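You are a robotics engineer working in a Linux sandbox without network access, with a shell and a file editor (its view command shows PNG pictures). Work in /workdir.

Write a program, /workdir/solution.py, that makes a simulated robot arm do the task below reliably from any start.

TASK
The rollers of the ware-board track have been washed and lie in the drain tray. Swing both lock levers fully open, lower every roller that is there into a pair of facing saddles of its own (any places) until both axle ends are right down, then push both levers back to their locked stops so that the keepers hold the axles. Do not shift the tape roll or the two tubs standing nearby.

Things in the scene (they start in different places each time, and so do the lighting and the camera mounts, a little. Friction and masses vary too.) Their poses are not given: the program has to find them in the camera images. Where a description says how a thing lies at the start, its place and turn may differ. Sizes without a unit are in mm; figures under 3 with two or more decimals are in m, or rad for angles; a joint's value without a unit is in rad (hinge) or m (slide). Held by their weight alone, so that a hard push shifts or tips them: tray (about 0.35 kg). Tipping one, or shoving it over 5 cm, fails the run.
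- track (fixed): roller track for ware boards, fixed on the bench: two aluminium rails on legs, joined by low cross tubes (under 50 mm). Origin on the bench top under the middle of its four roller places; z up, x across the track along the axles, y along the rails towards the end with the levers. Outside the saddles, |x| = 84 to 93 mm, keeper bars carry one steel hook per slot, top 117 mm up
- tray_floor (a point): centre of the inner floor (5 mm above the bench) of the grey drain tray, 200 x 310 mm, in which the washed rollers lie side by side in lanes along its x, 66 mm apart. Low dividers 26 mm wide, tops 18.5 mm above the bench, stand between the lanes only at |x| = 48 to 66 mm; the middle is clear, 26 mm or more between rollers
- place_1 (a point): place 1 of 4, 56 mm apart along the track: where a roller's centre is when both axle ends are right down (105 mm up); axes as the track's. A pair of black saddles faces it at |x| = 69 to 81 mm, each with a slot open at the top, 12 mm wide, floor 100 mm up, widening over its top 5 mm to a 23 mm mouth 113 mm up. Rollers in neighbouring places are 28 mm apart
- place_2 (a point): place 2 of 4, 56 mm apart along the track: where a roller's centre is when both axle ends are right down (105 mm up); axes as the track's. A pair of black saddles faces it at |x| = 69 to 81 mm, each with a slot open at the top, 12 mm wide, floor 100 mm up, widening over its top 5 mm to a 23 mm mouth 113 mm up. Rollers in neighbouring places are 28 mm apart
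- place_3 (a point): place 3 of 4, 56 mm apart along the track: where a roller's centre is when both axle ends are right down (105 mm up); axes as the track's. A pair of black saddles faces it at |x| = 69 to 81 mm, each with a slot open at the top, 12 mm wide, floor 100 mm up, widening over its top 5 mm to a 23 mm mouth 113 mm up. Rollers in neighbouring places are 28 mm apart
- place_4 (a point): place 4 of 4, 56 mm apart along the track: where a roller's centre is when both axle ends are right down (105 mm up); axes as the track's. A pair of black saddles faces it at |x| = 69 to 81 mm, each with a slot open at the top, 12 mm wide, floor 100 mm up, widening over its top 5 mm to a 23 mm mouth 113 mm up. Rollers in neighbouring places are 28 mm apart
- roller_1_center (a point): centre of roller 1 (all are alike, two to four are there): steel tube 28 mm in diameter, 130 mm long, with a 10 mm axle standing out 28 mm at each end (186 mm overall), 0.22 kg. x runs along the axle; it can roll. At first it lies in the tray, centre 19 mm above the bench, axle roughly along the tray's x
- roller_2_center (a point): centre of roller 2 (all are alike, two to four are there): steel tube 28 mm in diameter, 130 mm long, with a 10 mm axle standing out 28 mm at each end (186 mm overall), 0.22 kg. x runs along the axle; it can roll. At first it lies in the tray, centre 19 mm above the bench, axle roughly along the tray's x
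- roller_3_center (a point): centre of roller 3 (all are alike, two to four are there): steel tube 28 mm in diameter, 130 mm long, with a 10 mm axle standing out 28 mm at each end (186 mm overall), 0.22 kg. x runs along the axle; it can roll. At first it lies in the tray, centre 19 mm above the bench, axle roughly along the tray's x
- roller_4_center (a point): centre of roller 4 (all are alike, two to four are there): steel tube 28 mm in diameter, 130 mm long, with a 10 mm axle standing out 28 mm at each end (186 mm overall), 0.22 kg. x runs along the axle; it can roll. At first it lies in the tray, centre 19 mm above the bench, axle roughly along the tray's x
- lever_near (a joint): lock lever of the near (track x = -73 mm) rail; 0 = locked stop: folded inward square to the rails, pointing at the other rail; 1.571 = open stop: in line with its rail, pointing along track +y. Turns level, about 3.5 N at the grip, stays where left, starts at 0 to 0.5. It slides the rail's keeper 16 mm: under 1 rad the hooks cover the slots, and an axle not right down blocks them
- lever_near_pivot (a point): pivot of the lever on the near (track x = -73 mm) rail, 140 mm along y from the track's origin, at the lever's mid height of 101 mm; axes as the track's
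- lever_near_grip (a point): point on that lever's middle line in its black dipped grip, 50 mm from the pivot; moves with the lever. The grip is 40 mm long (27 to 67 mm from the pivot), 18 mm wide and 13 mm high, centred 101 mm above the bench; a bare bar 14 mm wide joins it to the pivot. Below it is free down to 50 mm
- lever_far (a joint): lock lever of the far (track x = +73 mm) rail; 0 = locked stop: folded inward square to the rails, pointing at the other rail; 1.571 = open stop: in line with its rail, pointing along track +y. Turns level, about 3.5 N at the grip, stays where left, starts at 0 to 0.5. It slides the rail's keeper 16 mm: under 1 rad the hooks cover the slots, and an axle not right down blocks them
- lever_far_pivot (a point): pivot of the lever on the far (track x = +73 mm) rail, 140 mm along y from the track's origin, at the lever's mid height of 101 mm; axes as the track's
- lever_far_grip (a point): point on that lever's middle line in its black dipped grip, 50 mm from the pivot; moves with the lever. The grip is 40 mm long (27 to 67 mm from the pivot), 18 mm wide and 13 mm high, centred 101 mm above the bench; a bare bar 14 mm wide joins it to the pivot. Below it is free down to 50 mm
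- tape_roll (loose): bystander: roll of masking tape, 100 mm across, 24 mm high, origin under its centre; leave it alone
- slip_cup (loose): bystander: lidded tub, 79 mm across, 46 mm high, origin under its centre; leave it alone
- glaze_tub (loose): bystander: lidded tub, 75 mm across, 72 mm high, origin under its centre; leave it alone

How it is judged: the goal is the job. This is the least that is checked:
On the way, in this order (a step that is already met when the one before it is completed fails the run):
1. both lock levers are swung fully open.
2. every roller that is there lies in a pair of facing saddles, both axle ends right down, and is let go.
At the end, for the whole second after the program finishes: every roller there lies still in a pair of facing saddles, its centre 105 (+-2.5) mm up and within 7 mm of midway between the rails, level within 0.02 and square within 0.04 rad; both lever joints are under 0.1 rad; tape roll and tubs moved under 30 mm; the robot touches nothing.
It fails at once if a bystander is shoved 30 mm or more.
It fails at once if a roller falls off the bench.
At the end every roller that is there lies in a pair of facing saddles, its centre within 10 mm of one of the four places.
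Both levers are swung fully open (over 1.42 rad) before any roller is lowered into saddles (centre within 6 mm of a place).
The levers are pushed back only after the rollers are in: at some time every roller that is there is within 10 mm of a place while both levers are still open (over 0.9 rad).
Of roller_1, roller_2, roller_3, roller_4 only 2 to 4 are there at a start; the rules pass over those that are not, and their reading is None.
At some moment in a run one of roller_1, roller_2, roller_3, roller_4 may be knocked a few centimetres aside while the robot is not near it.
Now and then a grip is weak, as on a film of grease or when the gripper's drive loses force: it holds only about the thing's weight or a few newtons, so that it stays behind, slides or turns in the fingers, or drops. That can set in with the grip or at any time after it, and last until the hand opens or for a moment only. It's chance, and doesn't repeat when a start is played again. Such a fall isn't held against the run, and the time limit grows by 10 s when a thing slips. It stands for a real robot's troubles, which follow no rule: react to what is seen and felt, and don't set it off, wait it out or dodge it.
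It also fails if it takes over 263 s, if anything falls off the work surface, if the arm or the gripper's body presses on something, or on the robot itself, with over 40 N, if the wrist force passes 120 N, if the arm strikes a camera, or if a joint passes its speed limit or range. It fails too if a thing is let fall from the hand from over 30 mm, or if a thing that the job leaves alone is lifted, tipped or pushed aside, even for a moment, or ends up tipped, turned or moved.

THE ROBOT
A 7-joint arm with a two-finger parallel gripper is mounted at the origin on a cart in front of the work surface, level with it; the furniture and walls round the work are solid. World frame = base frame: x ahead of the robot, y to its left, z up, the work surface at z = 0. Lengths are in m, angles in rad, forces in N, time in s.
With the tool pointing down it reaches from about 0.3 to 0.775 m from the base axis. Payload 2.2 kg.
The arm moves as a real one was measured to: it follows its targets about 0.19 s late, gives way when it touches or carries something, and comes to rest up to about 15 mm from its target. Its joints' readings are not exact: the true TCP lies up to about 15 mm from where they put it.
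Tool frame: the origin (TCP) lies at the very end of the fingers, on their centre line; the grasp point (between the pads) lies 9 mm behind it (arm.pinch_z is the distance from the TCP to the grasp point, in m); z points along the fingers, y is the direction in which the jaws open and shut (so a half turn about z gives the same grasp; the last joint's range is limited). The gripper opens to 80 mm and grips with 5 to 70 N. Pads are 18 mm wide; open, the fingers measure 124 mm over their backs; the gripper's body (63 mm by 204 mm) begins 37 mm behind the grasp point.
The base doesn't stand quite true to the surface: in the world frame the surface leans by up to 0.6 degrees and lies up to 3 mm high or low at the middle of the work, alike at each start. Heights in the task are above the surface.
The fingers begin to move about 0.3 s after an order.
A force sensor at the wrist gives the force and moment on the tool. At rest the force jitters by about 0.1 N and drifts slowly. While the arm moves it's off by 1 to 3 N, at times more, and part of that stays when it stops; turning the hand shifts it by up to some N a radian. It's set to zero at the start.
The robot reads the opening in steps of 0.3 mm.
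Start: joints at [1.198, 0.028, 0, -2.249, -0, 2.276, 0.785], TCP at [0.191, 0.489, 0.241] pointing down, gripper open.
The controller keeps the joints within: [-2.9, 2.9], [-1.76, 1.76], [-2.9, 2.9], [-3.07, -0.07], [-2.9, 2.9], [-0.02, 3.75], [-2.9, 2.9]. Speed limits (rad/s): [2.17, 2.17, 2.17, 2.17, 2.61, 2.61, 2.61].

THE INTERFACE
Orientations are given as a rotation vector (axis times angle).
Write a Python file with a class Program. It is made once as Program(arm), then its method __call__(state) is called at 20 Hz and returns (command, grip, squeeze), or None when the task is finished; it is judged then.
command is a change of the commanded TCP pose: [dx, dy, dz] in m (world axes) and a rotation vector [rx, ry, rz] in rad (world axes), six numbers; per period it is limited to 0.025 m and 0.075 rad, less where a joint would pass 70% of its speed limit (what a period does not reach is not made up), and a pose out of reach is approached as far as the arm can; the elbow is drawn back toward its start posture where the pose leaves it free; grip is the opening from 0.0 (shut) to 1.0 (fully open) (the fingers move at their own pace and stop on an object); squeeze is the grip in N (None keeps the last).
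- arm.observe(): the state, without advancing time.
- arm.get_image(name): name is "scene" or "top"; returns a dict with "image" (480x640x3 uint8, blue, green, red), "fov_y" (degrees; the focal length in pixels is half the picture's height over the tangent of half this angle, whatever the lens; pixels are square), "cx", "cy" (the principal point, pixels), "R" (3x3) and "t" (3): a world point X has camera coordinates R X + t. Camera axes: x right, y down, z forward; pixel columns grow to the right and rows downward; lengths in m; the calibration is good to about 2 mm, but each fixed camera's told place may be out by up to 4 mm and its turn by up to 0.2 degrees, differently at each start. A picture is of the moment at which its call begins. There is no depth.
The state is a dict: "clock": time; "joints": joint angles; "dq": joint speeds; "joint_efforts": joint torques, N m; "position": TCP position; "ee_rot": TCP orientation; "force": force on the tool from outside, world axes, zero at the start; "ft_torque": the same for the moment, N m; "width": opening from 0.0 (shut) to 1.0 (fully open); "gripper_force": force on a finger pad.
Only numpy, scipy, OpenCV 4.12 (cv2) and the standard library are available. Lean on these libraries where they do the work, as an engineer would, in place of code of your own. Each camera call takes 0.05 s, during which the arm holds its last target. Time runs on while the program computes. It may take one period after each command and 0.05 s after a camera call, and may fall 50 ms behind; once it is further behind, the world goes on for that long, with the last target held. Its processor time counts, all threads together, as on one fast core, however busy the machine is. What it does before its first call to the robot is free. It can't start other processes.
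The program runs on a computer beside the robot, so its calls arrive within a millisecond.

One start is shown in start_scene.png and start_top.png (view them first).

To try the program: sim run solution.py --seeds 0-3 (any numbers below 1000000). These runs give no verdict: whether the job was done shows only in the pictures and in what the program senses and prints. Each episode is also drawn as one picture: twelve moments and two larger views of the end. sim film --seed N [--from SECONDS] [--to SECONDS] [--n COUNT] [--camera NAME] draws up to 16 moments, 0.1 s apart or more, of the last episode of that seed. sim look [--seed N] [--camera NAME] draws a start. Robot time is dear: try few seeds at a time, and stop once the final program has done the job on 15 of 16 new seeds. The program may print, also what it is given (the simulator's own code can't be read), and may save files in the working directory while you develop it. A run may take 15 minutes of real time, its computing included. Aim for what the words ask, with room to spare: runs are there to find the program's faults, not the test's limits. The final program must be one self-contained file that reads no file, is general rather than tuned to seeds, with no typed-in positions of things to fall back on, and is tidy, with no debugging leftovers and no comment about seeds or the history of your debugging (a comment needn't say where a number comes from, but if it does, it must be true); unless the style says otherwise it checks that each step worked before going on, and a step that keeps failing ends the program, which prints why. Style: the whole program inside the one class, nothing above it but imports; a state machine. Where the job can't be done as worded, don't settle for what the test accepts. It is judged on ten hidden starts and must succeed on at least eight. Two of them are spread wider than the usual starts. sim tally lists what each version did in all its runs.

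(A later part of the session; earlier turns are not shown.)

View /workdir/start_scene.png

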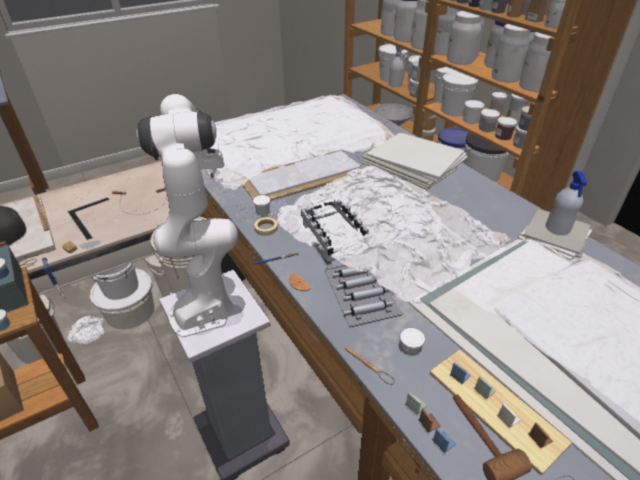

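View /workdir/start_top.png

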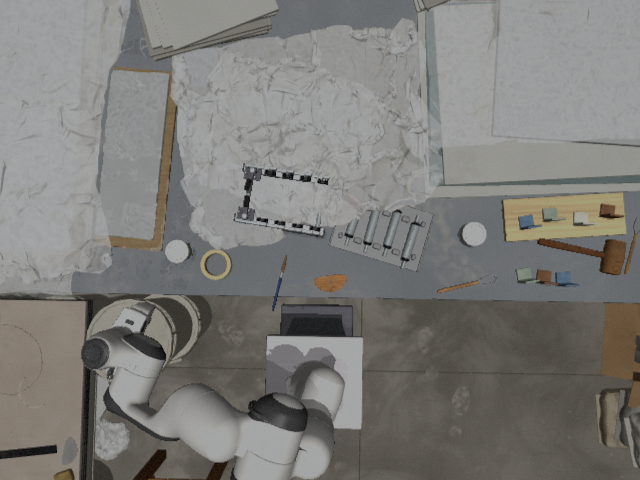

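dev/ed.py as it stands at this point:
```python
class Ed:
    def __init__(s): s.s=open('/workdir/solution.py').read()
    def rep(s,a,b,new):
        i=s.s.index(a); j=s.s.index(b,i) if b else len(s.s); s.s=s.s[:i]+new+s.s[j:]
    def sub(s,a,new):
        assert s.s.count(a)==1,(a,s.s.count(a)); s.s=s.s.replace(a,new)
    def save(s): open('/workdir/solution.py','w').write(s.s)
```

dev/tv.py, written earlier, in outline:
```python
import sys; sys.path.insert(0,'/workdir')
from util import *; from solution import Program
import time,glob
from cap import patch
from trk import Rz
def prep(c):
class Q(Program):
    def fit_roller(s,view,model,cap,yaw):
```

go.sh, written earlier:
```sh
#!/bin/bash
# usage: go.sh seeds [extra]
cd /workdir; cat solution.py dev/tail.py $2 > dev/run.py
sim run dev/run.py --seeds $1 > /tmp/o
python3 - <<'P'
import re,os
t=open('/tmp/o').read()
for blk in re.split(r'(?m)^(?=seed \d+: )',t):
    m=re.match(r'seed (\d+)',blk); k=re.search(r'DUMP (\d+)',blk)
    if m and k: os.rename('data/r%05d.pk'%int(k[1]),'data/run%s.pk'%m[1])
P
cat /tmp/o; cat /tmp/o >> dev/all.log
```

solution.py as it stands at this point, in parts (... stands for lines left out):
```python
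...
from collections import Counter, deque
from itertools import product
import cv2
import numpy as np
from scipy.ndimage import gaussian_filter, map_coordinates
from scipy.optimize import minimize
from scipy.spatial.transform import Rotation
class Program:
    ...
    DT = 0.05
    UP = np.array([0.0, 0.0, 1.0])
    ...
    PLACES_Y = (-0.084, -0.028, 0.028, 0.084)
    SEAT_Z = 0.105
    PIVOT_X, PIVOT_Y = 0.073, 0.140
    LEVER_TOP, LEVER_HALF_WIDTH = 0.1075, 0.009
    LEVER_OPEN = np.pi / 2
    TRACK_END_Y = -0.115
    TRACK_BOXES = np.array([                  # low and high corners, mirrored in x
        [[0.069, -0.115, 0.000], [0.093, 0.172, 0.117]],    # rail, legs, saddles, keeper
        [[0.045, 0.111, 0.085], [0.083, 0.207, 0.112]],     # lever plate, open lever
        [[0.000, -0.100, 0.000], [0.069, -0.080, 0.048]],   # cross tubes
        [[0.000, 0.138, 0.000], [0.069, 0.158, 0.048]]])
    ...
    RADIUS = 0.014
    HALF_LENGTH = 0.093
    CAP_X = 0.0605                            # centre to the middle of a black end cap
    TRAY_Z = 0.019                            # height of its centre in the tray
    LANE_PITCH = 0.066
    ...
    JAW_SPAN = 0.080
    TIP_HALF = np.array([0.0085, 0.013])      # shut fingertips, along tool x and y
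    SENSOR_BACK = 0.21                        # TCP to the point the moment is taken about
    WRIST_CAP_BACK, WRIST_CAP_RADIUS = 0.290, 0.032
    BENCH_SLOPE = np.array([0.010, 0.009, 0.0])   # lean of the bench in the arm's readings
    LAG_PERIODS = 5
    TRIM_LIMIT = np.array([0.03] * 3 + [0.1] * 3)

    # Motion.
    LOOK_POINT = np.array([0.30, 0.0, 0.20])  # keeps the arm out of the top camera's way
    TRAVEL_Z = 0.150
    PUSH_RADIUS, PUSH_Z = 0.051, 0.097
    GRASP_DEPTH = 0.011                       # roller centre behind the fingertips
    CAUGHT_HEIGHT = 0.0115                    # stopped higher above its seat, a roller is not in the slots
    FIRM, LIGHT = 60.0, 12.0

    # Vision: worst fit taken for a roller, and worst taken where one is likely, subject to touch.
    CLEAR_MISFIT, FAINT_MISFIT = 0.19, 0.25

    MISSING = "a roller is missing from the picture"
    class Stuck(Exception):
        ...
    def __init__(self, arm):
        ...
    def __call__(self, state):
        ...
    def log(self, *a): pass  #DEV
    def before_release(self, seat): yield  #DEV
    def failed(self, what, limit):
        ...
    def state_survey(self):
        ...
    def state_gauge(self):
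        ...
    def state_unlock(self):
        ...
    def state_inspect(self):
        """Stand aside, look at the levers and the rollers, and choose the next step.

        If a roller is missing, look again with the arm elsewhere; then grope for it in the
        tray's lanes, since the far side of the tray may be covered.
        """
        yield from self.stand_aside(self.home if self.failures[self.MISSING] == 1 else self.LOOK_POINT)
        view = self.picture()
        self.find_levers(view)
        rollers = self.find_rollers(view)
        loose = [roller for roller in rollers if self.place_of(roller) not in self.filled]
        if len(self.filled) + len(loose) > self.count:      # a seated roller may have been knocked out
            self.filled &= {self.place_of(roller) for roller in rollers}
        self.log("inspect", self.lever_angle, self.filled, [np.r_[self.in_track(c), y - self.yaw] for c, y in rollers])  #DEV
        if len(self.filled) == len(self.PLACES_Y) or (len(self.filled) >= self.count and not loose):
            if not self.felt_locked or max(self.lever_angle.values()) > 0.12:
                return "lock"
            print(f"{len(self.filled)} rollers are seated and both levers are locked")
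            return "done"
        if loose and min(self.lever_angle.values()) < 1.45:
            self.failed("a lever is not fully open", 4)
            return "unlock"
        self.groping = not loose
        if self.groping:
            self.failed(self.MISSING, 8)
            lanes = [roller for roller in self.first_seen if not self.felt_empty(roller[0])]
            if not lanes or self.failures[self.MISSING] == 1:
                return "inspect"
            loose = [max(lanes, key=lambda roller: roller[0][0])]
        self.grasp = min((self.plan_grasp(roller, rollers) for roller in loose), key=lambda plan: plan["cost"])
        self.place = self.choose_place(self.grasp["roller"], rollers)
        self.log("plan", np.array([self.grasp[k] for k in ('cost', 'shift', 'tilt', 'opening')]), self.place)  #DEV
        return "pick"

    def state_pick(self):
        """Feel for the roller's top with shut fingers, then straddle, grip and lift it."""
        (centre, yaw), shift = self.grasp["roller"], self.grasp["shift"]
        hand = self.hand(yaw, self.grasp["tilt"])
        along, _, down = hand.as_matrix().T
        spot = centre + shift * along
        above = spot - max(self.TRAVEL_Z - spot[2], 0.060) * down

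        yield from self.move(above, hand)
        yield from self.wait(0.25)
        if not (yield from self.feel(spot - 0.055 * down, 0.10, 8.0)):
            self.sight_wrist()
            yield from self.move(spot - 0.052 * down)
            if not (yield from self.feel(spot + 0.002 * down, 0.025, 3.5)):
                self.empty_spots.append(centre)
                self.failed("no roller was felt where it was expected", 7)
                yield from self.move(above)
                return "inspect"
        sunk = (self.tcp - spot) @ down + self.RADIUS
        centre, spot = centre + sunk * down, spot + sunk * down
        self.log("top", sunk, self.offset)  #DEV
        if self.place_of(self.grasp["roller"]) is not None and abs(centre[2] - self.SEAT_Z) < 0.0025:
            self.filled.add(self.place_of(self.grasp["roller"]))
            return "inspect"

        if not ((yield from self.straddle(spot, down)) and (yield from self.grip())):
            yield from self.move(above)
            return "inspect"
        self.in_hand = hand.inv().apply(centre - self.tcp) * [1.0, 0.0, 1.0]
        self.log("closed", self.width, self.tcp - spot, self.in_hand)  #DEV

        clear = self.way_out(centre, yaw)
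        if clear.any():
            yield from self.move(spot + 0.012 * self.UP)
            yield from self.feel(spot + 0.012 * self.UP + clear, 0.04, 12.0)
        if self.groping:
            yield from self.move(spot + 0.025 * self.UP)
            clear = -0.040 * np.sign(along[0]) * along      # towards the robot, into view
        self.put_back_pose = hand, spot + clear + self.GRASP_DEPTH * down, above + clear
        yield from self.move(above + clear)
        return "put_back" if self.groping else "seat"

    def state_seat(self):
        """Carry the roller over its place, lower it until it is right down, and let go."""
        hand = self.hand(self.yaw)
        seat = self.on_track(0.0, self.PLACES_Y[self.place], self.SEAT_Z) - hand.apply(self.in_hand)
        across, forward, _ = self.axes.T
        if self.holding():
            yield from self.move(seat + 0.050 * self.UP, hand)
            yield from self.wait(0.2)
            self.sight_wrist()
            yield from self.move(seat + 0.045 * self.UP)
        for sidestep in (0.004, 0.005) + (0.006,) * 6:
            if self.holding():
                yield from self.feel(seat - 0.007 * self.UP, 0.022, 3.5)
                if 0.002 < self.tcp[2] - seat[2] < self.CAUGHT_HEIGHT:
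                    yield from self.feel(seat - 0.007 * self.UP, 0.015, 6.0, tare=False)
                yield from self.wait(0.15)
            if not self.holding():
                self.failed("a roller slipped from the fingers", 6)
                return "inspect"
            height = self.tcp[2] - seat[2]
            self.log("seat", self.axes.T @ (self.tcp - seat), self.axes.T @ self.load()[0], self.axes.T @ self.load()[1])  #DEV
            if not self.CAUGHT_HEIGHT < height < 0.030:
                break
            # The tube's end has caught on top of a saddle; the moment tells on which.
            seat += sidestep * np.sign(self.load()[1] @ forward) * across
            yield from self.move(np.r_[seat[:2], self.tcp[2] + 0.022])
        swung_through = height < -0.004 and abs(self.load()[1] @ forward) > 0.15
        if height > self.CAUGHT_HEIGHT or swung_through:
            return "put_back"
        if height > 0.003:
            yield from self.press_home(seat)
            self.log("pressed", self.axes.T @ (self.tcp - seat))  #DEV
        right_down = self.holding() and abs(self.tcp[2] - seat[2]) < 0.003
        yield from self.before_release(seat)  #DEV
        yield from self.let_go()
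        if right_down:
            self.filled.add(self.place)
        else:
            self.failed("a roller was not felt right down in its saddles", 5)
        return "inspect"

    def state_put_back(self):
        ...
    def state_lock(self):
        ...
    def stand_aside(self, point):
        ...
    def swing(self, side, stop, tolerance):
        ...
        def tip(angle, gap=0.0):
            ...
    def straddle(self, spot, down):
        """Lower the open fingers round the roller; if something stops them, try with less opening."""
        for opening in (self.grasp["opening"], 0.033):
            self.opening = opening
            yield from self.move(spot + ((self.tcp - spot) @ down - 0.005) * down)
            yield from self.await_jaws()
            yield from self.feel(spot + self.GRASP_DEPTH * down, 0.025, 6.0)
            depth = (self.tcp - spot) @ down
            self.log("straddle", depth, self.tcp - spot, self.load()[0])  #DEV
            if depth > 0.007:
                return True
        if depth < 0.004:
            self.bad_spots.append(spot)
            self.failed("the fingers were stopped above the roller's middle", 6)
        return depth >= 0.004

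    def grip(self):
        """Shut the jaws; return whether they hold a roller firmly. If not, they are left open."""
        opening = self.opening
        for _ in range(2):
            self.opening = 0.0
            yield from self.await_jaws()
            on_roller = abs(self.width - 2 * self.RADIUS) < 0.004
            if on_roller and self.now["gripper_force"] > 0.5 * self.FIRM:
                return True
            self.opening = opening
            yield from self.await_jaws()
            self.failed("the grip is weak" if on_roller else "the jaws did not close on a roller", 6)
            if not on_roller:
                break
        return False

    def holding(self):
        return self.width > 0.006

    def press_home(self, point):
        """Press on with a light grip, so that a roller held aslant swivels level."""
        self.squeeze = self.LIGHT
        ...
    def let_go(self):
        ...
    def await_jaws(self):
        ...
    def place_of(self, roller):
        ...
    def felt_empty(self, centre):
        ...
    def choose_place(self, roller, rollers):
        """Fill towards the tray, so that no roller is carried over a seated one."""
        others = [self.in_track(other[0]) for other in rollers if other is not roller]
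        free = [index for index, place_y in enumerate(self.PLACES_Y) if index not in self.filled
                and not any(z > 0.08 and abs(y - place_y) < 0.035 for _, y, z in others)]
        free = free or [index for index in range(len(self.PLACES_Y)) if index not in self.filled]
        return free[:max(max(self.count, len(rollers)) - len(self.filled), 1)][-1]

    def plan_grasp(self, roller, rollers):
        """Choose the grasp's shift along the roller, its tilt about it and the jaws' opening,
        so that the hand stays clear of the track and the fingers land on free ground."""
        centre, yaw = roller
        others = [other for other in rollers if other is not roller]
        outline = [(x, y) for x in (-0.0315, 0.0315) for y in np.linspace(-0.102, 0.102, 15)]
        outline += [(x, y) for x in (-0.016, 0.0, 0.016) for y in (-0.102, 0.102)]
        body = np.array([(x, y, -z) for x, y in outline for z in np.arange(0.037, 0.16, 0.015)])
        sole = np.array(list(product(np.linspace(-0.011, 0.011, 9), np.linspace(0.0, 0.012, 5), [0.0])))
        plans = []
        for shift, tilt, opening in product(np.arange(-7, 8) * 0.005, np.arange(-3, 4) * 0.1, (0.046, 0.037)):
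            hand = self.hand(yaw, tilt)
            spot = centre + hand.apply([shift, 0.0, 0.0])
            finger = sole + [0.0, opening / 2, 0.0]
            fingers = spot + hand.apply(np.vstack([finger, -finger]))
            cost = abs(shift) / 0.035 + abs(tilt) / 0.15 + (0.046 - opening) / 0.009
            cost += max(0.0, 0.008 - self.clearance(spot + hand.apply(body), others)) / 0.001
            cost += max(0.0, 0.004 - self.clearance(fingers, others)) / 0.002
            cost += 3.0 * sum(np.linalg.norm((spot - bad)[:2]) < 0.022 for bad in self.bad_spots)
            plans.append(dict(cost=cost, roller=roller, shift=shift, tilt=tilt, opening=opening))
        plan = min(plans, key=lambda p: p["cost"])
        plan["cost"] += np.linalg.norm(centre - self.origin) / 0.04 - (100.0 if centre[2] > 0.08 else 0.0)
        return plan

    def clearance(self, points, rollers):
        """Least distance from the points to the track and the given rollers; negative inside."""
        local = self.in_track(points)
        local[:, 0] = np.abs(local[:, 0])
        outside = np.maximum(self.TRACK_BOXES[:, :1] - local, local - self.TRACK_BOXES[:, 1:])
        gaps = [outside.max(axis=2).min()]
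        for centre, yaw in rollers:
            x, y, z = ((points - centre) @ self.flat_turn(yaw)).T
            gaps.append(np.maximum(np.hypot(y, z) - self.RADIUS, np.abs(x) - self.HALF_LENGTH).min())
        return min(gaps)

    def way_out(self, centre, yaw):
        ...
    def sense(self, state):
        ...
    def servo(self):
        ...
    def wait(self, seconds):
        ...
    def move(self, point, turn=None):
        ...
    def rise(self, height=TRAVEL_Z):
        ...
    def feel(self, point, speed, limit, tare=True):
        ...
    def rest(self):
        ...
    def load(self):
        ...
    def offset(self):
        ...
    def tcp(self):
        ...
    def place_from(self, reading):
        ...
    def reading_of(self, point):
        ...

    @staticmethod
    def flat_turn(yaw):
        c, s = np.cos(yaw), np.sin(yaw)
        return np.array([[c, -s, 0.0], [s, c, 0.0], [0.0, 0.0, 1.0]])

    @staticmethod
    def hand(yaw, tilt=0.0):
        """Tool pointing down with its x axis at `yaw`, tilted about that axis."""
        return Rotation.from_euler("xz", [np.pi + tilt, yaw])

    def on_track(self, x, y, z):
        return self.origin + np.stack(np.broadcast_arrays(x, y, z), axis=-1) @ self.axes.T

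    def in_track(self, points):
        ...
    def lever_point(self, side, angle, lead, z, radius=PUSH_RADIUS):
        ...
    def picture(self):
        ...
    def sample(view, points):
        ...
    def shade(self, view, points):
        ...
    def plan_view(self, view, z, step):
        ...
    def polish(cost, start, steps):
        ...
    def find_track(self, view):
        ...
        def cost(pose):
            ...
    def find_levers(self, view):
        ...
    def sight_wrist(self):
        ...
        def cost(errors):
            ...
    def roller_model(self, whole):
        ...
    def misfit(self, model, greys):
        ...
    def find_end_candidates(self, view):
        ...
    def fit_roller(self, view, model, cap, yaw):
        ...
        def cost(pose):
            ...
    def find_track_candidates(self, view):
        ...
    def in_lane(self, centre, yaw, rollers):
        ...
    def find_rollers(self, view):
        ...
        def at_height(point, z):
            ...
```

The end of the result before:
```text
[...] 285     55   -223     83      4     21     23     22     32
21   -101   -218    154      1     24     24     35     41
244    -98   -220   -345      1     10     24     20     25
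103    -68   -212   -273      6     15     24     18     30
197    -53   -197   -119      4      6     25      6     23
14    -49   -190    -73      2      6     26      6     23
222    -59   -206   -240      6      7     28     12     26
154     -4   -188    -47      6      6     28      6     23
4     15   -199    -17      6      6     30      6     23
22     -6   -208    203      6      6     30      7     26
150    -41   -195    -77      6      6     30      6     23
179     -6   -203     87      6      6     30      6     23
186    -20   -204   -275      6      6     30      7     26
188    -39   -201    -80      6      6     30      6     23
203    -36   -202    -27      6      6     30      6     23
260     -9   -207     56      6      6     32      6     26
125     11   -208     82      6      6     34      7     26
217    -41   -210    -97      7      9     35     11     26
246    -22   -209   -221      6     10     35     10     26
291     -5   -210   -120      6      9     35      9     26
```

```bash
cd /workdir/dev && cp ../solution.py prev15.py && cat > e1.py <<'E'
from ed import Ed
e=Ed()
e.sub('''        hand = self.hand(yaw, self.grasp["tilt"])
        along, _, down = hand.as_matrix().T
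        spot = centre + shift * along
        above = spot - max(self.TRAVEL_Z - spot[2], 0.060) * down
''','''        hand = self.hand(yaw, self.grasp["tilt"], self.grasp["lean"])
        along, _, inward = self.hand(yaw, self.grasp["tilt"]).as_matrix().T
        down = hand.as_matrix()[:, 2]
        spot = centre + shift * along
        above = spot + max(self.TRAVEL_Z - spot[2], 0.060) * down / down[2]
''')
e.sub('''        sunk = (self.tcp - spot) @ down + self.RADIUS
        centre, spot = centre + sunk * down, spot + sunk * down
''','''        sunk = (self.tcp - spot) @ inward + self.RADIUS + self.TIP_HALF[0] * abs(down @ along)
        centre, spot = centre + sunk * inward, spot + sunk * inward
''')
e.sub("(yield from self.grip())","(yield from self.grip(spot, down))")
e.sub('''        hand = self.hand(self.yaw)
        seat =''','''        hand = self.hand(self.yaw, lean=self.grasp["lean"])
        seat =''')
e.rep("    def grip(self):","    def holding(self):",'''    def grip(self, spot, down):
        """Shut the jaws; return whether they hold a roller firmly and nothing else. If not, they are left open."""
        opening = self.opening
        for higher_depth in (0.004, 0.002, 0.002):
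            self.opening = 0.0
            yield from self.await_jaws()
            excess = self.width - 2 * self.RADIUS
            self.log("closed?", self.width, self.tcp[2], (self.tcp - spot) @ down)  #DEV
            if -0.004 < excess < 0.001 and self.now["gripper_force"] > 0.5 * self.FIRM:
                return True
            self.opening = opening
            yield from self.await_jaws()
            if excess <= -0.004:
                self.failed("the jaws did not close on a roller", 6)
                break
            if excess >= 0.001:       # the tray's rim is pinched with it; a higher grip clears that
                self.failed("the jaws closed on more than a roller", 9)
                yield from self.move(spot + higher_depth * down)
                yield from self.wait(0.3)
            else:
                self.failed("the grip is weak", 9)
        return False

''')
e.rep("    def plan_grasp(self","    def clearance(self",'''    def plan_grasp(self, roller, rollers):
        """Choose the grasp's shift along the roller, the hand's tilt and lean and the jaws' opening,
        so that the hand stays clear of the track and the fingers land on free ground."""
        centre, yaw = roller
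        others = [other for other in rollers if other is not roller]
        outline = [(side * np.interp(abs(y), [0.03, 0.06], [0.0315, 0.023]), y)      # narrower at its ends
                   for side in (-1, 1) for y in np.linspace(-0.102, 0.102, 15)]
        outline += list(product((-0.012, 0.0, 0.012), (-0.102, 0.102)))
        body = np.array([(x, y, -z) for x, y in outline for z in np.arange(0.035, 0.16, 0.015)])
        sole = np.array(list(product(np.linspace(-0.011, 0.011, 9), np.linspace(0.0, 0.012, 5), [0.0])))
        best = dict(cost=np.inf)
        for lean, tilt, shift, opening in product((0.0, -0.35, 0.35), (0.0, -0.1, 0.1, -0.2, 0.2, -0.3, 0.3),
                                                  np.arange(-5, 6) * 0.005, (0.046, 0.037)):
            cost = abs(shift) / 0.025 + abs(tilt) / 0.15 + abs(lean) / 0.25 + (0.046 - opening) / 0.009
            if cost >= best["cost"]:
                continue
            hand = self.hand(yaw, tilt, lean)
            spot = centre + shift * self.flat_turn(yaw)[:, 0]
            finger = sole + [0.0, opening / 2, 0.0]
            fingers = spot + hand.apply(np.vstack([finger, -finger]))
            cost += (max(0.0, 0.010 - self.clearance(spot + hand.apply(body), others)) / 0.003) ** 2
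            cost += max(0.0, 0.004 - self.clearance(fingers, others)) / 0.002
            cost += 3.0 * sum(np.linalg.norm((spot - bad)[:2]) < 0.018 for bad in self.bad_spots)
            if cost < best["cost"]:
                best = dict(cost=cost, roller=roller, shift=shift, tilt=tilt, lean=lean, opening=opening)
        best["cost"] += np.linalg.norm(centre - self.origin) / 0.04 - (100.0 if centre[2] > 0.08 else 0.0)
        return best

''')
e.sub('''    def hand(yaw, tilt=0.0):
        """Tool pointing down with its x axis at `yaw`, tilted about that axis."""
        return Rotation.from_euler("xz", [np.pi + tilt, yaw])''','''    def hand(yaw, tilt=0.0, lean=0.0):
        """Tool pointing down at a roller that lies at `yaw`, tilted about its axle and leaning along it."""
        return Rotation.from_euler("yxz", [lean, np.pi + tilt, yaw])''')
e.sub("'shift', 'tilt', 'opening')","'shift', 'tilt', 'lean', 'opening')")
e.save()
E
python3 e1.py; cat > st3.py <<'E'
from tv import *
P=Program(None); T=[]
for s,o,yaw,R in pickle.load(open('starts.pk','rb')):
    P.origin,P.yaw,P.axes=o,yaw,P.flat_turn(yaw)
    t=time.process_time(); G=[P.plan_grasp(r,R) for r in R]; T.append(time.process_time()-t)
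    for g in G:
        if g['tilt'] or g['lean'] or abs(g['shift'])>.011: print(s,P.in_track(g['roller'][0])[:2].round(3),*['%s %.3f'%(k,g[k]) for k in('shift','tilt','lean','opening','cost')])
print(np.mean(T),max(T))
E
python3 st3.py
cat > rim.py <<'E'
    def state_seat(s):
        if hasattr(s,'staged'): return (yield from super().state_seat())
        s.staged=True
        tray=min(s.first_seen,key=lambda r:-s.in_track(r[0])[1]); c,yaw=s.grasp['roller']; h=s.hand(yaw); fwd=s.flat_turn(yaw)[:,1]
        p=c+fwd*.095; p=p+s.flat_turn(yaw)[:,0]*(-.015-s.in_track(p)[0])
        yield from s.move(np.r_[p[:2],.06],h); yield from s.wait(.3)
        yield from s.feel(np.r_[p[:2],-.002],.03,4.)
        s.opening=.05; yield from s.await_jaws()
        yield from s.move(np.r_[p[:2],.0145]); yield from s.wait(.4)
        hit=yield from s.feel(np.r_[p[:2],.0145]-.05*fwd,.008,2.5)
        s.log('STAGED RIM',hit,s.in_track(s.tcp))
        yield from s.move(s.tcp+.003*fwd)
        return 'inspect'
E
cd /workdir; (dev/go.sh 6 dev/rim.py | grep -v 'swing\|straddle 0.011' | cut -c1-220)
```

```text
2 [-0.052 -0.215] shift 0.015 tilt 0.000 lean 0.000 opening 0.046 cost 6.158
4 [ 0.015 -0.199] shift 0.000 tilt 0.100 lean 0.000 opening 0.046 cost 5.679
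14 [-0.049 -0.19 ] shift 0.010 tilt 0.100 lean 0.000 opening 0.046 cost 6.006
15 [ 0.081 -0.205] shift 0.025 tilt 0.000 lean -0.350 opening 0.046 cost 7.923
22 [-0.006 -0.208] shift 0.000 tilt 0.100 lean 0.000 opening 0.046 cost 5.902
123 [-0.082 -0.224] shift 0.000 tilt 0.100 lean 0.000 opening 0.046 cost 6.646
125 [ 0.011 -0.208] shift 0.000 tilt 0.100 lean 0.000 opening 0.046 cost 5.892
139 [-0.098 -0.217] shift -0.015 tilt 0.000 lean 0.000 opening 0.046 cost 6.580
150 [-0.041 -0.195] shift 0.000 tilt 0.100 lean 0.000 opening 0.046 cost 5.668
154 [-0.004 -0.188] shift 0.000 tilt 0.100 lean 0.000 opening 0.046 cost 5.391
157 [-0.088 -0.202] shift -0.015 tilt 0.000 lean 0.000 opening 0.046 cost 6.123
158 [-0.081 -0.222] shift 0.010 tilt 0.100 lean 0.000 opening 0.046 cost 7.241
175 [ 0.081 -0.214] shift 0.020 tilt 0.000 lean -0.350 opening 0.046 cost 7.949
179 [-0.006 -0.203] shift 0.000 tilt 0.100 lean 0.000 opening 0.046 cost 5.775
184 [-0.087 -0.209] shift -0.025 tilt 0.000 lean 0.350 opening 0.046 cost 8.080
186 [-0.02  -0.204] shift 0.000 tilt 0.100 lean 0.000 opening 0.046 cost 5.807
188 [-0.039 -0.201] shift 0.000 tilt 0.100 lean 0.000 opening 0.046 cost 5.803
190 [-0.041 -0.197] shift 0.025 tilt 0.200 lean 0.000 opening 0.046 cost 7.973
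193 [-0.063 -0.21 ] shift 0.000 tilt 0.300 lean 0.000 opening 0.046 cost 8.098
197 [-0.053 -0.197] shift 0.010 tilt 0.100 lean 0.000 opening 0.046 cost 6.197
202 [-0.066 -0.197] shift 0.015 tilt 0.100 lean 0.000 opening 0.046 cost 6.471
203 [-0.036 -0.202] shift 0.000 tilt 0.100 lean 0.000 opening 0.046 cost 5.816
217 [-0.041 -0.21 ] shift 0.000 tilt 0.100 lean 0.000 opening 0.046 cost 6.046
218 [-0.075 -0.218] shift 0.000 tilt 0.200 lean 0.000 opening 0.046 cost 7.488
220 [-0.105 -0.194] shift 0.025 tilt 0.100 lean -0.350 opening 0.046 cost 14.617
222 [-0.059 -0.206] shift 0.005 tilt 0.100 lean 0.000 opening 0.046 cost 6.235
224 [-0.043 -0.206] shift -0.025 tilt 0.200 lean 0.000 opening 0.046 cost 9.638
236 [-0.105 -0.217] shift 0.000 tilt 0.200 lean 0.000 opening 0.046 cost 7.564
244 [-0.098 -0.22 ] shift 0.025 tilt 0.000 lean 0.000 opening 0.046 cost 7.046
246 [-0.022 -0.209] shift 0.000 tilt 0.100 lean 0.000 opening 0.046 cost 5.943
247 [-0.107 -0.222] shift -0.015 tilt 0.000 lean 0.000 opening 0.046 cost 6.781
249 [-0.07  -0.197] shift -0.025 tilt 0.000 lean 0.350 opening 0.046 cost 7.656
251 [-0.097 -0.192] shift -0.025 tilt 0.000 lean 0.350 opening 0.046 cost 9.403
260 [-0.009 -0.207] shift 0.000 tilt 0.100 lean 0.000 opening 0.046 cost 5.856
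271 [-0.066 -0.194] shift 0.025 tilt 0.100 lean 0.000 opening 0.046 cost 6.804
272 [-0.058 -0.193] shift -0.015 tilt 0.000 lean 0.350 opening 0.046 cost 7.062
289 [-0.063 -0.212] shift 0.020 tilt 0.000 lean -0.350 opening 0.046 cost 8.389
291 [-0.005 -0.21 ] shift 0.000 tilt 0.100 lean 0.000 opening 0.046 cost 5.941
334 [-0.036 -0.21 ] shift 0.000 tilt 0.200 lean 0.000 opening 0.046 cost 7.038
0.008681423439393942 0.09754324199999997
seed 6: ran (155.27 s, 7.52 s of it while the program computed)
  peaks (forces smoothed over 0.04 s; joint_speed as a share of its limit): {'wrist_N': 15.83, 'joint_speed': 0.55}
  printed:
    0.1 track [0.57   0.0616 0.    ] -0.0379 {-1: 0.039999999999999925, 1: 0.4399999999999997} 3
    25.1 inspect {-1: 1.5699999999999992, 1: 1.589999999999999} set() [array([-0.0706, -0.4802,  0.019 ,  0.0009]), array([-0.0862, -0.3581,  0.019 , -0.0181]), array([-0.0721, -0.293 ,  0.019 ,  0.0049])]
    25.1 plan [7.5595 0.     0.     0.     0.046 ] 2
    30.4 top 0.0001 [-0.0014  0.0063  0.002 ]
    33.6 closed? 0.0269 0.0074 0.0115
    33.6 closed 0.0269 [ 0.0007  0.0004 -0.0115] [-0.0007  0.     -0.0115]
    46.0 STAGED RIM False [-0.014  -0.2476  0.0147]
    48.5 inspect {-1: 1.5699999999999992, 1: 1.589999999999999} set() [array([-0.0848, -0.5208,  0.019 , -0.0766]), array([-0.0905, -0.3837,  0.019 , -0.0812]), array([-0.0114, -0.2368,  0.019 , -0.0016])]
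    48.5 plan [5.9455 0.     0.     0.     0.046 ] 2
    54.1 top 0.0053 [-0.0022  0.0059  0.0019]
    56.5 straddle 0.0036 [-0.0008  0.0001 -0.0036] [-2.1638  0.4575  6.3183]
    57.9 straddle 0.0038 [ 0.0006 -0.0002 -0.0038] [-0.5767  0.4199  6.0025]
    57.9 s: the fingers were stopped above the roller's middle; trying again
    60.3 inspect {-1: 1.5699999999999992, 1: 1.589999999999999} set() [array([-0.0852, -0.5204,  0.019 , -0.0873]), array([-0.0892, -0.3827,  0.019 , -0.0935]), array([-0.0107, -0.2369,  0.019 ,  0.0041])]
    60.3 plan [ 6.7487 -0.02    0.      0.      0.046 ] 2
    65.7 top 0.0053 [-0.002   0.0055  0.0019]
    68.1 straddle 0.0037 [-0.0007  0.0001 -0.0037] [-1.9464  1.26    6.3397]
    69.5 straddle 0.0038 [ 0.0008 -0.0001 -0.0038] [-1.5267  0.9703  6.5016]
    69.5 s: the fingers were stopped above the roller's middle; trying again
    71.9 inspect {-1: 1.5699999999999992, 1: 1.589999999999999} set() [array([-0.088 , -0.3833,  0.019 , -0.1081]), array([-0.0857, -0.5207,  0.019 , -0.1   ]), array([-0.0097, -0.2367,  0.019 ,  0.009 ])]
    71.9 plan [6.7421 0.02   0.     0.     0.046 ] 2
    77.6 top 0.0052 [-0.0022  0.0059  0.0019]
    80.0 straddle 0.0036 [-0.0006 -0.     -0.0036] [-2.5352 -0.3022  6.2537]
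    81.6 straddle 0.0085 [-0.0014  0.0005 -0.0085] [-0.0887 -0.4472  0.089 ]
    82.1 closed? 0.0269 0.0028 0.011
    82.1 closed 0.0269 [-0.0009  0.0003 -0.011 ] [-0.0191  0.     -0.011 ]
    87.1 seat [ 0.0012 -0.0003 -0.0004] [-0.6636  0.2209  2.04  ] [-0.0152 -0.0337  0.0121]
    89.8 inspect {-1: 1.5699999999999992, 1: 1.589999999999999} {2} [array([-0.0863, -0.5206,  0.019 , -0.1127]), array([ 0.0039,  0.0289,  0.105 , -0.0121]), array([-0.0865, -0.3836,  0.019 , -0.1322])]
    89.8 plan [9.8424 0.     0.     0.     0.046 ] 1
    95.6 top -0.0004 [0.0004 0.0066 0.002 ]
    98.8 closed? 0.0269 0.008 0.0115
    98.8 closed 0.0269 [ 0.0004 -0.0003 -0.0115] [-0.0005 -0.     -0.0115]
    104.1 seat [ 0.002   0.0004 -0.0006] [-0.8673 -0.2553  4.3018] [ 0.0201 -0.0413  0.0033]
    106.8 inspect {-1: 1.5699999999999992, 1: 1.589999999999999} {1, 2} [array([-0.0863, -0.5206,  0.019 , -0.1135]), array([ 0.0035, -0.0272,  0.105 ,  0.0016]), array([ 0.0039,  0.0289,  0.105 , -0.0114])]
    106.8 plan [13.2013  0.      0.      0.      0.046 ] 0
    112.7 top -0.0014 [0.0021 0.0069 0.002 ]
    115.9 closed? 0.0269 0.0092 0.0112
    115.9 closed 0.0269 [ 0.0005 -0.0002 -0.0112] [-0.0005 -0.     -0.0112]
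    116.8 s: a roller slipped from the fingers; trying again
    119.0 inspect {-1: 1.5699999999999992, 1: 1.589999999999999} {1, 2} [array([-0.0859, -0.5225,  0.019 , -0.1134]), array([ 0.0035, -0.0271,  0.105 ,  0.002 ]), array([ 0.0038,  0.0289,  0.105 , -0.013 ])]
    119.0 plan [13.246  0.     0.     0.     0.046] 0
    125.1 top -0.0012 [0.0021 0.0063 0.002 ]
    128.3 closed? 0.0269 0.009 0.0112
    128.3 closed 0.0269 [ 0.0005 -0.0004 -0.0112] [-0.0006 -0.     -0.0112]
    134.0 seat [ 0.0019  0.0001 -0.0007] [-0.8383  0.0095  3.8269] [-0.0225 -0.1131 -0.0065]
    136.7 inspect {-1: 1.5699999999999992, 1: 1.589999999999999} {0, 1, 2} [array([ 0.0035, -0.0271,  0.105 ,  0.0011]), array([ 0.0039,  0.029 ,  0.105 , -0.0123]), array([ 0.003 , -0.0837,  0.105 , -0.0127])]
    153.1 inspect {-1: 0.029999999999999943, 1: 0.019999999999999934} {0, 1, 2} [array([ 0.0035, -0.0271,  0.105 ,  0.0012]), array([ 0.003 , -0.0837,  0.105 , -0.0128]), array([ 0.0038,  0.0288,  0.105 , -0.0115])]
    3 rollers are seated and both levers are locked
    DUMP 69775
seed 6 drawn, picture: /workdir/pics/film_57_6.png
1 run
```

```bash
cd /workdir/dev && grep -B3 -A3 'closed 0.0261' all.log | cut -c1-150; cat > e2.py <<'E'
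from ed import Ed
e=Ed()
e.sub("for higher_depth in (0.004, 0.002, 0.002):","for _ in range(3):")
e.sub("spot + higher_depth * down","spot + self.LEAST_DEPTH * down")
e.sub('''        if depth < 0.004:
''','''        if depth < self.LEAST_DEPTH:
''')
e.sub("return depth >= 0.004","return depth >= self.LEAST_DEPTH")
e.sub("    GRASP_DEPTH = 0.011                       # roller centre behind the fingertips","    GRASP_DEPTH, LEAST_DEPTH = 0.011, 0.003   # roller centre behind the fingertips")
e.save()
E
python3 e2.py; sed -i 's/-.015-s.in/-.04-s.in/; s/-.05\*fwd/-.032*fwd/' rim.py
cat >> rim.py <<'E'
    def state_inspect(s):
        r=yield from super().state_inspect()
        return 'done' if s.filled else r
E
cd /workdir; (dev/go.sh 6 dev/rim.py | grep -v 'swing\|straddle 0.011' | cut -c1-220);  (dev/go.sh 249,220,251,193 | grep -v 'swing\|straddle 0.011\|closed' | cut -c1-220); sim tally | tail -3
```

```text
    39.6 wrist [ 0.444  -0.3273  0.4394] [-0.0024 -0.0002] 0.4856
    41.0 wrist [ 0.4474 -0.335   0.3558] [-0.0029  0.    ] 0.4816
    43.4 floor True 0.0052 [ 0.0001 -0.0003 -0.0052]
    44.5 closed 0.0261 59.86 [ 0.0018 -0.0021 -0.004 ]
    47.5 wrist [0.4806 0.0319 0.4368] [-0.0018 -0.0008] 0.4482
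    49.5 seat [ 0.0022 -0.005   0.0203] [-1.6853 -0.8049  5.4924] [0.006  0.454  0.0396]
    51.5 seat [ 0.     -0.0044  0.0183] [-0.4198  0.6178  5.254 ] [ 0.0466  0.2162 -0.0146]
seed 6: ran (65.93 s, 3.28 s of it while the program computed)
  peaks (forces smoothed over 0.04 s; joint_speed as a share of its limit): {'wrist_N': 15.83, 'joint_speed': 0.54}
  printed:
    0.1 track [0.57   0.0616 0.    ] -0.0379 {-1: 0.039999999999999925, 1: 0.4399999999999997} 3
    25.1 inspect {-1: 1.5699999999999992, 1: 1.589999999999999} set() [array([-0.0706, -0.4802,  0.019 ,  0.0009]), array([-0.0862, -0.3581,  0.019 , -0.0181]), array([-0.0721, -0.293 ,  0.019 ,  0.0049])]
    25.1 plan [7.5595 0.     0.     0.     0.046 ] 2
    30.4 top -0.0 [-0.0012  0.0063  0.002 ]
    33.6 closed? 0.0269 0.0075 0.0116
    33.6 closed 0.0269 [ 0.0007  0.0004 -0.0116] [-0.0007  0.     -0.0116]
    43.7 STAGED RIM False [-0.0393 -0.2296  0.0146]
    46.1 inspect {-1: 1.5699999999999992, 1: 1.589999999999999} set() [array([-0.073 , -0.4993,  0.019 , -0.0266]), array([-0.0859, -0.3614,  0.019 , -0.0231]), array([-0.0373, -0.2183,  0.019 ,  0.0052])]
    46.1 plan [5.7558 0.005  0.     0.     0.046 ] 2
    51.6 top 0.0055 [-0.0023  0.0057  0.002 ]
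    54.0 straddle 0.0037 [-0.0007 -0.0001 -0.0037] [-1.7717  0.733   6.0033]
    55.4 straddle 0.0038 [ 0.0007 -0.0003 -0.0038] [-1.6628  0.3409  6.2671]
    56.0 closed? 0.0269 0.01 0.0036
    56.0 closed 0.0269 [ 0.0005 -0.0013 -0.0036] [-0.0056 -0.     -0.0036]
    61.0 seat [ 0.001  -0.0003 -0.0005] [-0.7393 -0.1111  3.9303] [-0.001   0.0251  0.0788]
    63.7 inspect {-1: 1.5699999999999992, 1: 1.589999999999999} {2} [array([-0.0735, -0.4993,  0.019 , -0.0343]), array([ 0.0036,  0.0286,  0.105 , -0.0126]), array([-0.0849, -0.3626,  0.019 , -0.0463])]
    63.7 plan [9.3218 0.     0.     0.     0.046 ] 1
    DUMP 69775
seed 6 drawn, picture: /workdir/pics/film_58_6.png
1 run
seed 249: ran (84.4 s, 3.95 s of it while the program computed)
  peaks (forces smoothed over 0.04 s; joint_speed as a share of its limit): {'wrist_N': 14.85, 'joint_speed': 0.69}
  printed:
    0.1 track [ 0.5344 -0.0479  0.    ] -0.1382 {-1: 0.35999999999999976, 1: 0.32999999999999974} 2
    25.2 inspect {-1: 1.5499999999999992, 1: 1.589999999999999} set() [array([-0.0353, -0.2608,  0.019 ,  0.2447]), array([-0.0699, -0.1992,  0.019 ,  0.2334])]
    25.2 plan [6.596 0.    0.    0.    0.046] 1
    30.7 top -0.0007 [-0.0042  0.0079  0.0022]
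    38.7 seat [ 0.0008 -0.0003  0.0001] [-0.083   0.0967  0.9384] [-0.0139 -0.0029  0.0078]
    41.3 inspect {-1: 1.5499999999999992, 1: 1.589999999999999} {1} [array([-0.07  , -0.1917,  0.019 ,  0.2133]), array([ 0.0025, -0.0274,  0.105 , -0.0055])]
    41.3 plan [ 7.69  -0.025  0.     0.35   0.046] 0
    46.4 top -0.0018 [-0.0004  0.006   0.0042]
    49.1 straddle 0.0106 [ 0.0042 -0.002  -0.0098] [0.3765 0.1824 1.0842]
    51.8 wrist [-0.0073  0.0022] -0.2793
    53.9 seat [0.0024 0.0011 0.0165] [-1.4086  1.6337  3.4972] [ 0.0045 -0.2771  0.1307]
    56.6 seat [-0.0011  0.0021  0.0063] [-5.1423  0.2559  2.5302] [-0.0341 -0.1024 -0.0184]
    57.6 pressed [-0.0012  0.002   0.0059]
    58.3 s: a roller was not felt right down in its saddles; trying again
    60.1 inspect {-1: 1.5499999999999992, 1: 1.589999999999999} {1} [array([ 0.0043, -0.084 ,  0.105 , -0.0022]), array([ 0.0024, -0.0276,  0.105 , -0.0072])]
    60.1 plan [-96.6367   0.       0.       0.       0.046 ] 0
    64.7 top 0.0001 [-0.0063  0.0066  0.0022]
    66.5 inspect {-1: 1.5499999999999992, 1: 1.589999999999999} {0, 1} [array([ 0.0045, -0.0839,  0.105 , -0.0041]), array([ 0.0024, -0.0276,  0.105 , -0.0063])]
    82.4 inspect {-1: 0.019999999999999934, 1: 0.039999999999999925} {0, 1} [array([ 0.0045, -0.0841,  0.105 , -0.0039]), array([ 0.0024, -0.0276,  0.105 , -0.007 ])]
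    2 rollers are seated and both levers are locked
    DUMP 33657
seed 220: ran (156.02 s, 8.02 s of it while the program computed)
  peaks (forces smoothed over 0.04 s; joint_speed as a share of its limit): {'wrist_N': 13.81, 'joint_speed': 0.68}
  printed:
    0.1 track [0.5729 0.0695 0.    ] 0.1234 {-1: 0.14999999999999988, 1: 0.16999999999999985} 4
    25.2 inspect {-1: 1.5699999999999992, 1: 1.589999999999999} set() [array([-0.1338, -0.3251,  0.019 , -0.2472]), array([-0.1517, -0.3893,  0.019 , -0.2836]), array([-0.1154, -0.2623,  0.019 , -0.2512]), array([-0.0714
    25.2 plan [6.0242 0.01   0.     0.     0.046 ] 3
    30.5 top 0.0002 [-0.0028  0.0085  0.0019]
    32.6 straddle 0.001 [-0.0047  0.0012 -0.001 ] [-3.8367  0.9537  7.3459]
    34.0 straddle 0.0004 [ 0.0002 -0.0001 -0.0004] [-2.4582  0.9674  7.4614]
    34.0 s: the fingers were stopped above the roller's middle; trying again
    36.2 inspect {-1: 1.5699999999999992, 1: 1.589999999999999} set() [array([-0.1514, -0.3896,  0.019 , -0.2853]), array([-0.1329, -0.3253,  0.019 , -0.2579]), array([-0.114 , -0.2625,  0.019 , -0.2571]), array([-0.0691
    36.2 plan [7.171 0.    0.    0.    0.046] 3
    41.5 top 0.0002 [-0.0017  0.0088  0.0019]
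    50.1 seat [ 0.0012 -0.0002 -0.0006] [-0.9754 -0.6741  3.9648] [ 0.0507 -0.0307  0.037 ]
    52.8 inspect {-1: 1.5699999999999992, 1: 1.589999999999999} {3} [array([-0.1514, -0.3895,  0.019 , -0.2836]), array([-0.1328, -0.3253,  0.019 , -0.2575]), array([ 0.0032,  0.0849,  0.105 , -0.0054]), array([-0.0691, 
    52.8 plan [8.797 0.    0.    0.    0.046] 2
    58.2 top -0.0002 [-0.0008  0.009   0.0019]
    66.8 seat [ 0.0013  0.     -0.0006] [-0.7019 -0.0145  3.9378] [-0.0243 -0.0337  0.0051]
    69.5 inspect {-1: 1.5699999999999992, 1: 1.589999999999999} {2, 3} [array([-0.1514, -0.3895,  0.019 , -0.2837]), array([ 0.0027,  0.0286,  0.105 , -0.0084]), array([ 0.0031,  0.0849,  0.105 , -0.0055]), array([-0.069
    69.5 plan [8.999 0.01  0.    0.    0.046] 1
    75.0 top 0.0003 [-0.0029  0.0082  0.0019]
    77.0 straddle 0.0004 [-0.0052  0.0013 -0.0004] [-2.5548  0.8163  6.6973]
    78.5 straddle 0.0004 [-0.0003  0.0001 -0.0004] [-2.1542  0.9031  7.5985]
    78.5 s: the fingers were stopped above the roller's middle; trying again
    80.8 inspect {-1: 1.5699999999999992, 1: 1.589999999999999} {2, 3} [array([ 0.0027,  0.0286,  0.105 , -0.0079]), array([-0.1509, -0.3898,  0.019 , -0.2977]), array([ 0.0031,  0.0849,  0.105 , -0.0057]), array([-0.065
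    80.8 plan [6.6155 0.025  0.     0.     0.046 ] 1
    86.1 top 0.0003 [-0.0028  0.0083  0.0019]
    88.3 straddle -0.0 [-0.0033  0.0006  0.    ] [-3.0567  0.2446  7.2815]
    89.7 straddle 0.0002 [ 0.0002  0.     -0.0002] [-1.4649  0.6893  6.1661]
    89.7 s: the fingers were stopped above the roller's middle; trying again
    92.0 inspect {-1: 1.5699999999999992, 1: 1.589999999999999} {2, 3} [array([ 0.0027,  0.0286,  0.105 , -0.0078]), array([-0.15  , -0.3896,  0.019 , -0.3129]), array([ 0.0031,  0.0849,  0.105 , -0.0055]), array([-0.061
    92.0 plan [ 7.9762 -0.02    0.     -0.35    0.046 ] 1
    97.4 top -0.0001 [-0.0007  0.0084  0.0031]
    100.1 straddle 0.0108 [-0.0038  0.0008 -0.01  ] [ 0.5411 -0.0902  0.4167]
    106.4 seat [ 0.0016 -0.0017 -0.0001] [-2.4211 -1.8357  5.84  ] [ 0.0827  0.0076 -0.7703]
    109.0 inspect {-1: 1.5699999999999992, 1: 1.589999999999999} {1, 2, 3} [array([ 0.0028,  0.0286,  0.105 , -0.009 ]), array([-0.15  , -0.3897,  0.019 , -0.3111]), array([ 0.0021, -0.0272,  0.105 ,  0.0093]), array([ 0
    109.0 plan [10.4499  0.      0.      0.      0.046 ] 0
    114.8 top -0.0006 [0.0001 0.0097 0.0019]
    118.8 s: a roller slipped from the fingers; trying again
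    120.6 inspect {-1: 1.5699999999999992, 1: 1.589999999999999} {1, 2, 3} [array([-0.1463, -0.3949,  0.019 , -0.3131]), array([ 0.0027,  0.0286,  0.105 , -0.0088]), array([ 0.0021, -0.0272,  0.105 ,  0.009 ]), array([ 0
    120.6 plan [10.5395  0.      0.      0.      0.046 ] 0
    126.3 top -0.0005 [0.0002 0.0096 0.0019]
    134.8 seat [ 0.0016 -0.0001 -0.0006] [-0.6382 -0.1438  3.1326] [ 0.0316 -0.0338 -0.0111]
    137.5 inspect {-1: 1.5699999999999992, 1: 1.589999999999999} {0, 1, 2, 3} [array([ 0.0028,  0.0287,  0.105 , -0.0087]), array([ 0.0021, -0.0272,  0.105 ,  0.009 ]), array([ 0.0031,  0.0849,  0.105 , -0.0069]), array(
    153.9 inspect {-1: 0.019999999999999934, 1: 0.029999999999999943} {0, 1, 2, 3} [array([ 0.0028,  0.0287,  0.105 , -0.0091]), array([ 0.0021, -0.0272,  0.105 ,  0.009 ]), array([ 0.0031,  0.0849,  0.105 , -0.0052]), a
    4 rollers are seated and both levers are locked
    DUMP 64306
seed 251: ran (118.72 s, 7.07 s of it while the program computed)
  peaks (forces smoothed over 0.04 s; joint_speed as a share of its limit): {'wrist_N': 15.16, 'joint_speed': 0.67}
  printed:
    0.1 track [0.5966 0.0218 0.    ] -0.0375 {-1: 0.08999999999999989, 1: 0.20999999999999983} 4
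    25.8 inspect {-1: 1.5499999999999992, 1: 1.589999999999999} set() [array([-0.0955, -0.191 ,  0.019 , -0.1297]), array([-0.1142, -0.3266,  0.019 , -0.1381]), array([-0.119 , -0.3892,  0.019 , -0.0702]), array([-0.1105
    25.8 plan [7.073 0.    0.    0.    0.046] 3
    31.3 top 0.0002 [0.0001 0.0112 0.0019]
    39.9 seat [ 0.0011  0.0002 -0.0007] [-1.3463 -0.7048  4.066 ] [ 0.068  -0.1154 -0.0024]
    42.7 inspect {-1: 1.5499999999999992, 1: 1.589999999999999} {3} [array([-0.0955, -0.191 ,  0.019 , -0.1299]), array([ 0.0024,  0.0852,  0.105 , -0.0076]), array([-0.1141, -0.3266,  0.019 , -0.1389]), array([-0.119 , 
    42.7 plan [8.6609 0.     0.     0.     0.046 ] 2
    48.6 top -0.0002 [0.0014 0.0117 0.0019]
    57.2 seat [ 0.0011  0.0003 -0.0007] [-1.103  -0.1433  4.0865] [ 0.0049 -0.0361 -0.078 ]
    59.9 inspect {-1: 1.5499999999999992, 1: 1.589999999999999} {2, 3} [array([-0.1191, -0.3893,  0.019 , -0.0702]), array([0.003 , 0.029 , 0.105 , 0.0067]), array([-0.0955, -0.191 ,  0.019 , -0.1306]), array([-0.0029,  
    59.9 plan [10.1889  0.      0.      0.      0.046 ] 1
    66.0 top -0.0008 [0.0021 0.012  0.0019]
    74.5 seat [ 0.0016  0.0005 -0.0005] [-0.69   -0.2697  3.09  ] [0.0659 0.0187 0.0308]
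    77.2 inspect {-1: 1.5499999999999992, 1: 1.589999999999999} {1, 2, 3} [array([-0.0954, -0.191 ,  0.019 , -0.1302]), array([0.003 , 0.029 , 0.105 , 0.0065]), array([ 0.0025, -0.027 ,  0.105 , -0.0097]), array([-0.0029
    77.2 plan [11.0461 -0.025   0.3     0.35    0.046 ] 0
    82.6 top -0.0019 [0.004  0.0081 0.005 ]
    84.8 straddle 0.0012 [ 0.0003 -0.0001 -0.0013] [-3.968   1.803   8.4052]
    86.5 straddle 0.004 [ 0.0008  0.0033 -0.0033] [-1.2023  0.6421  4.2004]
    90.8 seat [0.0024 0.0023 0.0275] [-1.4816  2.3274  3.4554] [-0.0187 -0.3371  0.1563]
    92.9 seat [-0.0047  0.0013  0.0194] [-7.597   0.0616  3.9864] [-0.0378 -0.223  -0.0121]
    95.5 seat [-0.0012  0.0037  0.0036] [3.5848 2.3757 3.2983] [-0.0005 -0.4582  0.1969]
    97.1 pressed [-0.0011  0.0039 -0.0006]
    99.7 inspect {-1: 1.5499999999999992, 1: 1.589999999999999} {0, 1, 2, 3} [array([0.0029, 0.0291, 0.105 , 0.0072]), array([-0.003 ,  0.084 ,  0.105 , -0.0034]), array([ 0.0046, -0.0843,  0.105 ,  0.0011]), array([ 0.0
    116.5 inspect {-1: 0.029999999999999943, 1: 0.019999999999999934} {0, 1, 2, 3} [array([0.003 , 0.0291, 0.105 , 0.0065]), array([-0.0029,  0.084 ,  0.105 , -0.0022]), array([ 0.0046, -0.0844,  0.105 , -0.0022]), array
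    4 rollers are seated and both levers are locked
    DUMP 64551
seed 193: ran (107.59 s, 5.34 s of it while the program computed)
  peaks (forces smoothed over 0.04 s; joint_speed as a share of its limit): {'wrist_N': 17.95, 'joint_speed': 0.55}
  printed:
    0.1 track [0.5658 0.0374 0.    ] -0.1149 {-1: 0.2799999999999998, 1: 0.14999999999999988} 3
    26.1 inspect {-1: 1.5499999999999992, 1: 1.599999999999999} set() [array([-0.092 , -0.4199,  0.019 ,  0.102 ]), array([-0.0544, -0.3421,  0.019 ,  0.1329]), array([-0.0622, -0.2108,  0.019 ,  0.123 ])]
    26.1 plan [7.902 0.005 0.3   0.    0.046] 2
    31.4 top -0.001 [-0.0007  0.006   0.0039]
    33.8 straddle 0.0035 [-0.0023  0.0017 -0.0031] [-3.4289 -0.0023  6.3088]
    35.2 straddle 0.0058 [-0.      0.0027 -0.0052] [-2.7951  0.4396  7.4542]
    40.7 seat [ 0.0015  0.0003 -0.0002] [-0.5746 -0.5923  3.4271] [ 0.0714 -0.0209  0.011 ]
    43.3 inspect {-1: 1.5499999999999992, 1: 1.589999999999999} {2} [array([-0.092 , -0.4199,  0.019 ,  0.1011]), array([-0.0544, -0.3422,  0.019 ,  0.1317]), array([ 0.0042,  0.0284,  0.105 , -0.003 ])]
    43.3 plan [8.6752 0.     0.     0.     0.046 ] 1
    48.8 top -0.0003 [-0.0017  0.0072  0.0019]
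    57.2 seat [ 0.0017  0.0003 -0.0005] [-1.1591 -0.1727  4.3074] [ 0.0278 -0.0523  0.0641]
    59.9 inspect {-1: 1.5499999999999992, 1: 1.599999999999999} {1, 2} [array([-0.092 , -0.42  ,  0.019 ,  0.1003]), array([ 0.0043,  0.0283,  0.105 , -0.0036]), array([ 0.0035, -0.0282,  0.105 , -0.0072])]
    59.9 plan [10.7601  0.      0.      0.      0.046 ] 0
    65.4 top -0.0008 [-0.0002  0.0077  0.0019]
    67.5 straddle 0.0001 [-0.0039  0.0033 -0.0001] [-1.9389  2.0563  6.4744]
    69.0 straddle 0.0003 [-0.0003  0.0001 -0.0003] [-0.8622  1.1738  6.2572]
    69.0 s: the fingers were stopped above the roller's middle; trying again
    71.6 inspect {-1: 1.5499999999999992, 1: 1.599999999999999} {1, 2} [array([-0.091 , -0.4198,  0.019 ,  0.1026]), array([ 0.0042,  0.0283,  0.105 , -0.0033]), array([ 0.0036, -0.0282,  0.105 , -0.009 ])]
    71.6 plan [11.5501 -0.02    0.      0.      0.046 ] 0
    77.2 top -0.0005 [-0.0005  0.0075  0.0019]
    86.2 seat [0.0023 0.0015 0.0026] [-5.1183  1.3318  7.0193] [-0.0078 -0.516   0.1825]
    88.8 inspect {-1: 1.5499999999999992, 1: 1.599999999999999} {0, 1, 2} [array([ 0.0042,  0.0283,  0.105 , -0.0033]), array([ 0.0048, -0.0844,  0.105 , -0.0085]), array([ 0.0036, -0.0282,  0.105 , -0.0094])]
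    105.4 inspect {-1: -5.551115123125783e-17, 1: -0.01000000000000005} {0, 1, 2} [array([ 0.0042,  0.0283,  0.105 , -0.0041]), array([ 0.0048, -0.0844,  0.105 , -0.0094]), array([ 0.0036, -0.0282,  0.105 , -0.0092])]
    3 rollers are seated and both levers are locked
    DUMP 22745
seed 193 drawn, picture: /workdir/pics/film_62_193.png
seed 220 drawn, picture: /workdir/pics/film_62_220.png
seed 249 drawn, picture: /workdir/pics/film_62_249.png
seed 251 drawn, picture: /workdir/pics/film_62_251.png
4 run
version 17, dev/run.py: 1 runs, on seeds 6; peak wrist force 16 N, highest fall 0 mm, largest shift of a thing to be left alone 7 mm
version 18, dev/run.py: 4 runs, on seeds 193,220,249,251; peak wrist force 18 N, highest fall 0 mm, largest shift of a thing to be left alone 9 mm
The program as it stands hasn't run.
```

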